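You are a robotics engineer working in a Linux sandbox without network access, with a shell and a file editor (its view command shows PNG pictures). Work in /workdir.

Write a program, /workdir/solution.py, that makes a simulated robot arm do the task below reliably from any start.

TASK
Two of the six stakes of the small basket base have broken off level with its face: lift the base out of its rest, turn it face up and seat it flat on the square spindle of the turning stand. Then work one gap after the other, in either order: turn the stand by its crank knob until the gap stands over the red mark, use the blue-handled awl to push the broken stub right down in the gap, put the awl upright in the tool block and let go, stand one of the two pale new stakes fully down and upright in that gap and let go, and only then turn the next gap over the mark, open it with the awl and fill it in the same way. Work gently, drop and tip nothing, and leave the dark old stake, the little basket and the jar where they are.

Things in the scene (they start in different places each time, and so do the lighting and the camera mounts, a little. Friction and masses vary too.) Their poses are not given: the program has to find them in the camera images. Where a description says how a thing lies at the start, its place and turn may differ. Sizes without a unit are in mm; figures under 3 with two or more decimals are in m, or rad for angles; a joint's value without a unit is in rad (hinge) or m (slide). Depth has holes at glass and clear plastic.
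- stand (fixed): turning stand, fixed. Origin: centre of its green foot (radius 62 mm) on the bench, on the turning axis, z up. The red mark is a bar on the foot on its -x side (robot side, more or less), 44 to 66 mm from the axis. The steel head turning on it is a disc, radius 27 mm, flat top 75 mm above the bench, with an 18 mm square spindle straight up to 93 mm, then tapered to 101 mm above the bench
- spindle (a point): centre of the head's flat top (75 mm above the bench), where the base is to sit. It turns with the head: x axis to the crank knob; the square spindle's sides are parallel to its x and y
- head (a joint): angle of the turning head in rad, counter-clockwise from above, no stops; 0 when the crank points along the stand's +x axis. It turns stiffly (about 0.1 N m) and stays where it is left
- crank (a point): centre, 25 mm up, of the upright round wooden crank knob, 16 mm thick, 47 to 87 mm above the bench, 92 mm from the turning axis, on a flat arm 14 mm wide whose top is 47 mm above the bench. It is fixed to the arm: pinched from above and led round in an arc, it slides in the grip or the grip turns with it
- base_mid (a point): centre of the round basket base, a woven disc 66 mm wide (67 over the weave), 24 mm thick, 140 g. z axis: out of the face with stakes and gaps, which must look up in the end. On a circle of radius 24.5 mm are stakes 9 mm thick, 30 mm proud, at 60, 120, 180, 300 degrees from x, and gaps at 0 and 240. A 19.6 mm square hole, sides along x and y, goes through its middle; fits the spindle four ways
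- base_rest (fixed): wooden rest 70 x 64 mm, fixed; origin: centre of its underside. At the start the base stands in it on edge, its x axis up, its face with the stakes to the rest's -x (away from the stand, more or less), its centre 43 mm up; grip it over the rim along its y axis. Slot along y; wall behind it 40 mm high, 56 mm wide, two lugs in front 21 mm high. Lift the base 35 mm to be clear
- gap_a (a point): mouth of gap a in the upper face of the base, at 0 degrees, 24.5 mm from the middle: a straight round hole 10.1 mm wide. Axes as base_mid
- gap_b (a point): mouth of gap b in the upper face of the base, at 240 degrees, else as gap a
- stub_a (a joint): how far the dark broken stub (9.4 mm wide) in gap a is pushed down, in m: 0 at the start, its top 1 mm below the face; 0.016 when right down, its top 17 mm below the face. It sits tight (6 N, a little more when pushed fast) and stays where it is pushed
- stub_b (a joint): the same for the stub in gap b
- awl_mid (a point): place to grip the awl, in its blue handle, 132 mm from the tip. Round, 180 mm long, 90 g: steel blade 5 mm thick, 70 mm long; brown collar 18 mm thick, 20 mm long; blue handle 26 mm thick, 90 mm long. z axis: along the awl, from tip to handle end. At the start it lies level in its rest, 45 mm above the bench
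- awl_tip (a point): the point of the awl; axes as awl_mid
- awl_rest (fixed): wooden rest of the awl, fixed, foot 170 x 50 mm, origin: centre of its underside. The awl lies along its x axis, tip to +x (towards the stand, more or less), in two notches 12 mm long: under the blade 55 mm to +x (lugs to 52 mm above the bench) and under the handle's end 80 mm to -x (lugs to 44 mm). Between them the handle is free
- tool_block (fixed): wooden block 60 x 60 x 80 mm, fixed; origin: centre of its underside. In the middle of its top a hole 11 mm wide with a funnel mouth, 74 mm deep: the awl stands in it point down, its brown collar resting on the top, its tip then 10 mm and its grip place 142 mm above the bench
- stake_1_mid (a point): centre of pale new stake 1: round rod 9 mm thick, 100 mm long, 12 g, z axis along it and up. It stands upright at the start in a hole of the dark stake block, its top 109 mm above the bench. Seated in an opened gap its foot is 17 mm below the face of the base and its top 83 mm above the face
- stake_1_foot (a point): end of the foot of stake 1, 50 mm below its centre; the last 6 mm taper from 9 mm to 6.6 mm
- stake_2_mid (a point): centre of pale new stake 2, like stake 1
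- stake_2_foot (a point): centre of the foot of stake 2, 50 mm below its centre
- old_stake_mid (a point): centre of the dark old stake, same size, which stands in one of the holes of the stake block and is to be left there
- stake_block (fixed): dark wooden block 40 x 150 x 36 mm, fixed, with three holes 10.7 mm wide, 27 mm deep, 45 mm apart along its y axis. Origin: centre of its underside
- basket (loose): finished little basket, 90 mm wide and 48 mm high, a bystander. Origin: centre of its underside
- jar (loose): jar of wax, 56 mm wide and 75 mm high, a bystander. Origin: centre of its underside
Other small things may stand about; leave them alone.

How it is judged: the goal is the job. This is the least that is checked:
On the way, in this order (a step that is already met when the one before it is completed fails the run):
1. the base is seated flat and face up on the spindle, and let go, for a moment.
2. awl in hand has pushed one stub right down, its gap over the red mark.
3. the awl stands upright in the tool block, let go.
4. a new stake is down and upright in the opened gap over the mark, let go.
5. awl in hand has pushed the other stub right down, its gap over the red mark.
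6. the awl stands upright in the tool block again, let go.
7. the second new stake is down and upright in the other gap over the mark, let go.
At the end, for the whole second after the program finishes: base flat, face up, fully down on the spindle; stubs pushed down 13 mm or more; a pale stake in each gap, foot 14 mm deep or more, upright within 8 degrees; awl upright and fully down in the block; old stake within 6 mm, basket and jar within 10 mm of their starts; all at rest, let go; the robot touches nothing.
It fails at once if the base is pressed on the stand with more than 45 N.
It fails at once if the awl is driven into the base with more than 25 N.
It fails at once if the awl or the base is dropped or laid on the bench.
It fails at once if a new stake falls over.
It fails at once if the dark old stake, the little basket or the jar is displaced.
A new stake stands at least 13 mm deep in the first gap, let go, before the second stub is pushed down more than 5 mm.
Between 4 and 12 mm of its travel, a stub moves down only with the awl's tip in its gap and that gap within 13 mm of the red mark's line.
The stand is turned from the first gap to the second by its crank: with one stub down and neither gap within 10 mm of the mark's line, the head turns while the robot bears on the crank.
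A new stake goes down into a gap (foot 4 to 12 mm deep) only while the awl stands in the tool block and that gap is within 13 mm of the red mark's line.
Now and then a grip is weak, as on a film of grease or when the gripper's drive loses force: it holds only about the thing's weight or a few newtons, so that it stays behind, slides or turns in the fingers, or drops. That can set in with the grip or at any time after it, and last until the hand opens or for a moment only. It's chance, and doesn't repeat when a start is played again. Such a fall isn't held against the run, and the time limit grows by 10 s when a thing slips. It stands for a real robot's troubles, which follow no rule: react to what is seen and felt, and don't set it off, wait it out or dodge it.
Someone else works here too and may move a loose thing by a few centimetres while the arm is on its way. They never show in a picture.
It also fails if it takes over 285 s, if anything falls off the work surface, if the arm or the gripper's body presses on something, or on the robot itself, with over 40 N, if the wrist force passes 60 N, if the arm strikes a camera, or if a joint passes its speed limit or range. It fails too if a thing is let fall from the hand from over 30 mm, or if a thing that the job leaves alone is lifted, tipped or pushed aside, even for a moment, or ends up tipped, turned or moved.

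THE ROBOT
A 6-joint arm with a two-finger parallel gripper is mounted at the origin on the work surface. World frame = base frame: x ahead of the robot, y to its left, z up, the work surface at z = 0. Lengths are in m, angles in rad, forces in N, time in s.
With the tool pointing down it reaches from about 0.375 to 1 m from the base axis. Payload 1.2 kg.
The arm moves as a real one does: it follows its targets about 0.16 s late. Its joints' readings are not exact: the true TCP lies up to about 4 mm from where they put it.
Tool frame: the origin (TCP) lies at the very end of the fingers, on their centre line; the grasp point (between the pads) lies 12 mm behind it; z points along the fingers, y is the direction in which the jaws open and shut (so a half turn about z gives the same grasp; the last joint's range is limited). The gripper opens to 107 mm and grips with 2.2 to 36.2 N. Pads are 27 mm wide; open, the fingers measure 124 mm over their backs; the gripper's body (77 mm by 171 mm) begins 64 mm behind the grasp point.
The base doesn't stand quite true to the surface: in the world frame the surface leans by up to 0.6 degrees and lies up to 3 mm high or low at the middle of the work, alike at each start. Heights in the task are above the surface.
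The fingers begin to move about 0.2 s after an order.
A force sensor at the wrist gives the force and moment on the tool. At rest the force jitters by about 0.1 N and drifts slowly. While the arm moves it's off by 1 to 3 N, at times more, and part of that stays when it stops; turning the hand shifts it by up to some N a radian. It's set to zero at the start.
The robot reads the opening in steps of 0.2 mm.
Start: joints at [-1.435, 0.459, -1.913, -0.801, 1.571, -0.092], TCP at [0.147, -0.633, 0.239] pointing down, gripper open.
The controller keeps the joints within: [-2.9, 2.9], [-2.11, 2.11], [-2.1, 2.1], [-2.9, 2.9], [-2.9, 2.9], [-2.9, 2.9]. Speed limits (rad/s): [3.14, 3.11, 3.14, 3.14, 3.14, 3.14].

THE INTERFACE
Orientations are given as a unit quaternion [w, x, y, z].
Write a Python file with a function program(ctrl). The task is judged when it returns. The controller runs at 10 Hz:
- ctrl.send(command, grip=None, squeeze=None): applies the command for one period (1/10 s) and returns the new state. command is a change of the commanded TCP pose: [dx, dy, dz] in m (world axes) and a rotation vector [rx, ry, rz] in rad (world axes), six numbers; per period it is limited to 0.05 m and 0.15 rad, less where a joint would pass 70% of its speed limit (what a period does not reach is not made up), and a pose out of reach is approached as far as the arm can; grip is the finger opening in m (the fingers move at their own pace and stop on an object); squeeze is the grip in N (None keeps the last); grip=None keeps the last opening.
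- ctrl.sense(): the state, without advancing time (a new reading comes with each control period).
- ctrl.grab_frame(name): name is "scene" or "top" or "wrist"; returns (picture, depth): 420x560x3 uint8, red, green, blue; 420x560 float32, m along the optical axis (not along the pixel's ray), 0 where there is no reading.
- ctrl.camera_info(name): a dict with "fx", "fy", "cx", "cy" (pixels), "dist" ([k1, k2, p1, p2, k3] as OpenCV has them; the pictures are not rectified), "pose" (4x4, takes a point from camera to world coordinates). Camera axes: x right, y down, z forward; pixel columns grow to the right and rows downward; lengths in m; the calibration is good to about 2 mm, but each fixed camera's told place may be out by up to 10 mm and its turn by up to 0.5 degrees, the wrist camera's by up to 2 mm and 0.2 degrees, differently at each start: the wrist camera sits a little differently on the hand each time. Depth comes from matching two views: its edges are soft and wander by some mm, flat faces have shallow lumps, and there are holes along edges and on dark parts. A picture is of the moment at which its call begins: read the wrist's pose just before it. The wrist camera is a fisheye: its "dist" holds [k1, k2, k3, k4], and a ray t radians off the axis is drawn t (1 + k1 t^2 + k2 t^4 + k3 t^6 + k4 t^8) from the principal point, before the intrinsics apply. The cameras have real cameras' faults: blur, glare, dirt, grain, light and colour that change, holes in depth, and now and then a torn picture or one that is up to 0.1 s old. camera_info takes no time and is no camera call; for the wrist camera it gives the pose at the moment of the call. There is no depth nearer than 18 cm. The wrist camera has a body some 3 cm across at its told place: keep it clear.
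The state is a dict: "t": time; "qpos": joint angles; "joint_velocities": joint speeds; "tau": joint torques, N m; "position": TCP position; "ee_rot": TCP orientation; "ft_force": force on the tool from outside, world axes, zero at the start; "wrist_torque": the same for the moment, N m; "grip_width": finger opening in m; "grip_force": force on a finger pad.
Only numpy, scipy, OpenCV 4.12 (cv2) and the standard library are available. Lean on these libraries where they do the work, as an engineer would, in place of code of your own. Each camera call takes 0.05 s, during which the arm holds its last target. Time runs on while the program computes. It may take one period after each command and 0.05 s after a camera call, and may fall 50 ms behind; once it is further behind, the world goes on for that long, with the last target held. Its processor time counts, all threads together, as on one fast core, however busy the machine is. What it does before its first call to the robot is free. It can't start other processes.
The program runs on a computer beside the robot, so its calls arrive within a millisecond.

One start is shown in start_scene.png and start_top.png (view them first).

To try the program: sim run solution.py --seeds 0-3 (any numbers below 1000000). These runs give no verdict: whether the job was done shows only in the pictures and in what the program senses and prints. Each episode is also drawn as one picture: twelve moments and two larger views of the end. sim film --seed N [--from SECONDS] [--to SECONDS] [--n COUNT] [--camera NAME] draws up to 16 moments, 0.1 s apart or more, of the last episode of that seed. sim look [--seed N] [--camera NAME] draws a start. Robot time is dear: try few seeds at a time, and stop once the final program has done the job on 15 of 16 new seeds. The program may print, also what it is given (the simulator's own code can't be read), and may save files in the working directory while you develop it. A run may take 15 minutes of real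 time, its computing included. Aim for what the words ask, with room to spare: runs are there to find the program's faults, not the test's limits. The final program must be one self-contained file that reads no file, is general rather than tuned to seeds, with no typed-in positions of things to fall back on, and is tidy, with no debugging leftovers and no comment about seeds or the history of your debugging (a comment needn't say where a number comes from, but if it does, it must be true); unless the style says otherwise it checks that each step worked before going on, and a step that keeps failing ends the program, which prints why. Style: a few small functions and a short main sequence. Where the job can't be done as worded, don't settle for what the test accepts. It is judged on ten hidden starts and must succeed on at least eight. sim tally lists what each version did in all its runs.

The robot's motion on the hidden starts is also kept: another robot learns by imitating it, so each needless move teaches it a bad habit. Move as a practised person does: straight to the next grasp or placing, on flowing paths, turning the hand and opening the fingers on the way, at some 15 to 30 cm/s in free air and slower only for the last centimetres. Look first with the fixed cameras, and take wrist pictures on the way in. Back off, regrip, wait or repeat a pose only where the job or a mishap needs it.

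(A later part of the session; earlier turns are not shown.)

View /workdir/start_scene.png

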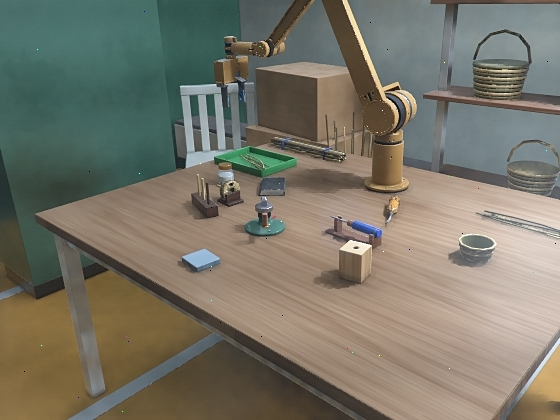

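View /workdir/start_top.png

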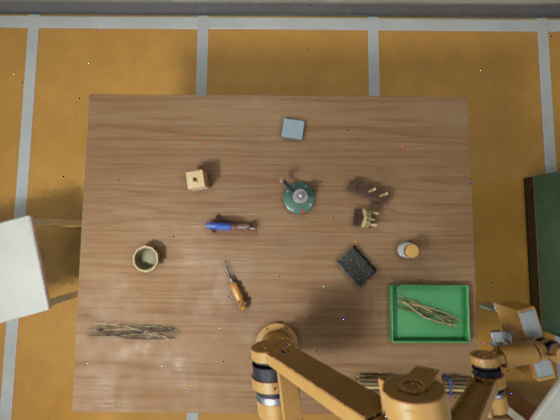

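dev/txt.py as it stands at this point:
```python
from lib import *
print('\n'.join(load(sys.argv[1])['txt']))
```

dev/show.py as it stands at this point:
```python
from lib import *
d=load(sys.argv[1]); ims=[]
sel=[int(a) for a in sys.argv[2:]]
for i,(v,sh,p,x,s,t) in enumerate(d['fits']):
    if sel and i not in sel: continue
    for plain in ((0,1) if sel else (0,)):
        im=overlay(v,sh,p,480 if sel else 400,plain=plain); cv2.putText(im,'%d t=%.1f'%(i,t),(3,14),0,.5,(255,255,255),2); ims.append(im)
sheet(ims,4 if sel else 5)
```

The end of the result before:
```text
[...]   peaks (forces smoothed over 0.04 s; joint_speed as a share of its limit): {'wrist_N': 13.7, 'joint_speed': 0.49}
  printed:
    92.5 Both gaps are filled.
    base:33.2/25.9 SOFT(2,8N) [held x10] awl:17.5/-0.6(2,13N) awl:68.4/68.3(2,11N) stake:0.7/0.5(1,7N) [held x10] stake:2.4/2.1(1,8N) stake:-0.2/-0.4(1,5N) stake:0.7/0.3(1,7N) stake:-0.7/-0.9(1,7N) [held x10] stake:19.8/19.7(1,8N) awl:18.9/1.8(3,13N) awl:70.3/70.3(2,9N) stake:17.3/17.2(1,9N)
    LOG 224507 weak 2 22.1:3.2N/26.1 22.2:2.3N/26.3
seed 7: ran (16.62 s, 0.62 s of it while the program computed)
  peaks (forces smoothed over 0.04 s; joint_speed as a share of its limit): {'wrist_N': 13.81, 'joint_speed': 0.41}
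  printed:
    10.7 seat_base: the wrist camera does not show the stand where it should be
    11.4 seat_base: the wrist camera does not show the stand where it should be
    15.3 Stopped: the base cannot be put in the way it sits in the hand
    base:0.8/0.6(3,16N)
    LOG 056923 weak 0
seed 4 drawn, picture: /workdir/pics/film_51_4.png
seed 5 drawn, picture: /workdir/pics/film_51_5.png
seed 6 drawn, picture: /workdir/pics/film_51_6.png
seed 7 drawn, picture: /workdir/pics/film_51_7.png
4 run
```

```bash
cd /workdir; export OMP_NUM_THREADS=1; for t in 056923 682869 224507; do python3 dev/txt.py $t | cut -c1-130; echo; done; python3 dev/show.py 056923; cp pics/a.png pics/b.png;  python3 dev/show.py 224507
```

View /workdir/pics/b.png

```text
6.4   see_base_in_rest [ -5.05   9.58  -0.19 -10.08  -0.33   0.19   3.94  -4.15  -0.12] [0.54 0.58 0.71]
10.7   see_held [-0.21  0.46  0.46  2.44 -1.37  0.4 ] [0.63 0.65]
10.7   see_stand [ 0.49  1.02 -0.   14.84  0.    0.    0.  ] [0.1 0. ]
10.7 seat_base: the wrist camera does not show the stand where it should be
11.4   see_held [-0.04 -0.01  0.14  2.23 -1.19  0.19] [0.65 0.65]
11.4   see_stand [-5.17 12.35 -0.03 40.25  0.    0.    0.  ] [0.08 0.  ]
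11.4 seat_base: the wrist camera does not show the stand where it should be
12.0   see_held [-0.01 -0.    0.08  1.37 -0.94  0.18] [0.64 0.65]
12.0   see_stand [ -12.11   -8.14    0.   -125.16    0.      0.      0.  ] [0.5 0. ]
13.0   see_held [-0.03  0.07 -0.13  1.91  0.82 -1.35] [0.72 0.65]
13.0   see_stand [ -7.73  -3.9    0.   -81.42   0.     0.     0.  ] [0.94 0.  ]
15.3 press base:0.8/0.6(3,16N)
15.3 Stopped: the base cannot be put in the way it sits in the hand

3.5   see_base_in_rest [ 1.8   5.67 -0.04 40.94  0.19  0.05 -1.45 -3.19 -0.58] [0.43 0.52 0.68]
7.9   see_held [ 0.04  1.75  0.74 -2.96  0.27  0.28] [0.59 0.65]
7.9   see_stand [-7.66 -5.41  0.01 40.72  0.    0.    0.  ] [0.42 0.  ]
10.7 press base:25.3/25.3(7,15N)
14.8   see_stand [-1.73  2.77 -0.01  0.93  0.    0.    0.  ] [0.59 0.   0.  ]
21.2   see_awl_in_rest [-10.21  -9.8   -0.03 -33.37] [0.71 0.29]
25.5   see_held [ 0.04  0.54  0.04 -1.77  0.58 -0.75] [0.85 0.48]
25.5   see_held [ -1.51   0.82  -0.94 175.43  -2.67  12.62] [0.84 0.64]
25.5   see_stand [ -3.46  -2.83   0.09 -16.82  -0.1    0.08  13.6 ] [0.52 0.   0.69]
28.9 press awl:16.9/-0.4(1,14N)
31.3   see_held [ 0.06  0.04  0.11 -1.67  0.42 -0.53] [0.87 0.56]
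31.3   see_block [  -6.95  -11.27    0.14 -130.31] [0.81 0.  ]
34.6 press awl:68.3/68.3(2,8N)
38.0   see_stake_in_rack [-4.71 -2.38  0.02 24.14 -0.52  2.35] [0.45 0.78 0.65 0.77]
41.8   see_held [-0.04  1.42  0.05  2.5  -0.29  0.05] [0.82 0.96]
41.8   see_stand [ 2.39 -0.4  -0.01 20.49  0.02  0.03 25.17] [0.54 0.   0.69]
43.6 press stake:0.3/0.2(1,8N)
44.9   see_held [ 0.03  0.07  0.07 -1.44  1.02 -0.11] [0.81 0.94]
44.9   see_stand [  0.01   0.04   0.03   0.44   0.     0.04 -18.75] [0.58 0.   0.7 ]
47.6 press stake:16.7/16.6(1,7N)
49.7   see_stand [ 1.4   0.44 -0.01  7.58  0.    0.    0.  ] [0.59 0.   0.  ]
55.5   see_awl_in_block [  2.06   5.07   0.05 -17.29   0.64  -0.21   2.26   2.6 ] [0.68 0.66 0.53]
59.2   see_held [-0.01  0.44 -0.02  1.19 -1.28  0.01] [0.77 0.39]
59.2   see_held [ 1.18  0.79  6.3   0.86 -0.64 -0.06] [0.73 0.46]
59.2   see_stand [  1.08   2.15  -0.02 -19.01   0.02   0.03  -8.29] [0.59 0.   0.65]
62.5 press awl:17.9/0.8(5,14N)
65.0   see_held [-0.03  0.1  -0.04 -0.27 -0.02  0.01] [0.75 0.38]
65.0   see_held [ 1.31  0.67  4.95 -9.7   0.02 -0.07] [0.87 0.77]
65.0   see_block [ 0.5  -0.12  0.01  6.39] [0.73 0.  ]
67.8 press awl:64.8/64.8(3,10N)
71.2   see_stake_in_rack [ 2.37  0.75 -0.01 -0.82 -4.25  1.48] [0.55 0.84 0.72]
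74.9   see_held [-0.09  1.5   0.01  2.29 -0.12 -0.02] [0.79 0.9 ]
74.9   see_stand [  0.57  -0.43   0.03   5.32   0.08   0.01 -15.48] [0.57 0.   0.73]
77.6 press stake:17.1/17.0(2,9N)
78.9 Both gaps are filled.

3.6   see_base_in_rest [  1.43   6.68  -0.22 -87.74   0.24   0.3   -1.85  -5.52  -1.07] [0.55 0.62 0.81]
8.1   see_held [ 0.1   1.76  0.37 -7.93 -0.34  0.87] [0.84 0.89]
8.1   see_stand [ -5.73  -8.31  -0.38 -25.02   0.     0.     0.  ] [0.65 0.  ]
11.3 press base:33.2/25.9 SOFT(2,8N)
14.2   see_stand [ 1.49  2.93 -0.01 14.39 -0.05 -0.01 -8.71] [0.63 0.   0.49]
20.5   see_awl_in_rest [-3.01 -8.34 -0.06 -9.03] [0.75 0.45]
24.4   see_held [ 0.03  1.04  0.06 -0.09 -0.96  1.09] [0.59 0.38]
24.4   see_held [ 1.31  0.92  2.03 15.63 -0.71  3.01] [0.62 0.59]
24.4   see_stand [ -4.66   2.11  -0.06 -11.52  -0.04  -0.02  28.73] [0.48 0.   0.54]
28.0 press awl:17.5/-0.6(2,13N)
30.3   see_held [ 0.07 -0.29  0.07 -1.84  0.43 -0.61] [0.92 0.57]
30.3   see_block [ -4.95  -6.42  -0.14 -41.07] [0.73 0.  ]
33.5 press awl:68.4/68.3(2,11N)
36.5   see_stake_in_rack [ -4.61   1.89  -0.05 -24.39   0.59  -2.11] [0.54 0.85 0.92 0.93]
40.1   see_held [-0.03  1.4  -0.08 -0.    0.05  0.01] [0.94 0.86]
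40.1   see_stand [  1.16  -3.15  -0.15 -30.35  -0.01   0.03 -15.63] [0.64 0.   0.76]
42.1 press stake:0.7/0.5(1,7N)
43.4   see_held [-0.05  0.18 -0.18  1.94 -0.13  0.11] [0.94 0.43]
43.4   see_held [ 1.27  0.27 -2.19 15.88  0.29 -0.25] [0.91 0.76]
43.4   see_stand [ 0.77 -0.26 -0.1   5.12 -0.1   0.07 28.  ] [0.64 0.   0.75]
45.6 press stake:2.4/2.1(1,8N)
46.9   see_held [ 0.06  0.05  0.   -2.82  0.57 -0.18] [0.9  0.59]
46.9   see_stand [-0.24  0.31 -0.1  -3.3  -0.09  0.04 11.41] [0.61 0.   0.75]
48.9 press stake:-0.2/-0.4(1,5N)
50.1   see_held [-0.07  0.03 -0.18  3.71  0.09  0.02] [0.9  0.71]
50.1   see_stand [-0.19  0.2  -0.09 -3.12 -0.13 -0.01  3.68] [0.67 0.   0.72]
52.2 press stake:0.7/0.3(1,7N)
53.5   see_held [-0.01 -0.03 -0.1   0.42  0.43 -0.13] [0.91 0.59]
53.5   see_stand [ 0.77 -0.29 -0.05  6.04 -0.16 -0.   -0.9 ] [0.61 0.   0.69]
55.5 press stake:-0.7/-0.9(1,7N)
56.8   see_held [ 0.08 -0.    0.05 -3.89  0.71 -0.24] [0.88 0.46]
56.8   see_held [ 1.61  0.18 -2.74 18.25 -0.6   1.28] [0.93 0.73]
56.8   see_stand [-0.8   0.25 -0.04 -2.21 -0.17 -0.01 -2.97] [0.61 0.   0.71]
60.0 press stake:19.8/19.7(1,8N)
62.4   see_stand [ 0.69 -1.11 -0.06 34.14  0.02  0.01 -0.56] [0.53 0.   0.77]
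69.0   see_awl_in_block [ 1.18 -1.96 -0.07 -6.03  0.13  1.63 -1.34  1.94] [0.74 0.93 0.59]
72.9   see_held [-0.03  1.49  0.02  2.51 -1.04 -0.01] [0.69 0.86]
72.9   see_stand [  0.39   2.08  -0.   -60.28   0.1    0.08 -41.68] [0.62 0.   0.71]
76.2 press awl:18.9/1.8(3,13N)
78.5   see_held [-0.01  0.08  0.    0.57  0.67 -0.  ] [0.86 0.83]
78.5   see_block [-0.54  0.34 -0.01  4.86] [0.75 0.  ]
81.6 press awl:70.3/70.3(2,9N)
84.6   see_stake_in_rack [ 0.48 -1.84 -0.11 -8.1  -1.08 -3.06] [0.64 0.88 0.88]
88.2   see_held [ 0.08  1.35  0.13 -2.1  -0.43  0.15] [0.96 0.51]
88.2   see_stand [-0.82  0.28 -0.03 26.91  0.13  0.05 -7.43] [0.64 0.   0.76]
91.2 press stake:17.3/17.2(1,9N)
92.5 Both gaps are filled.
```

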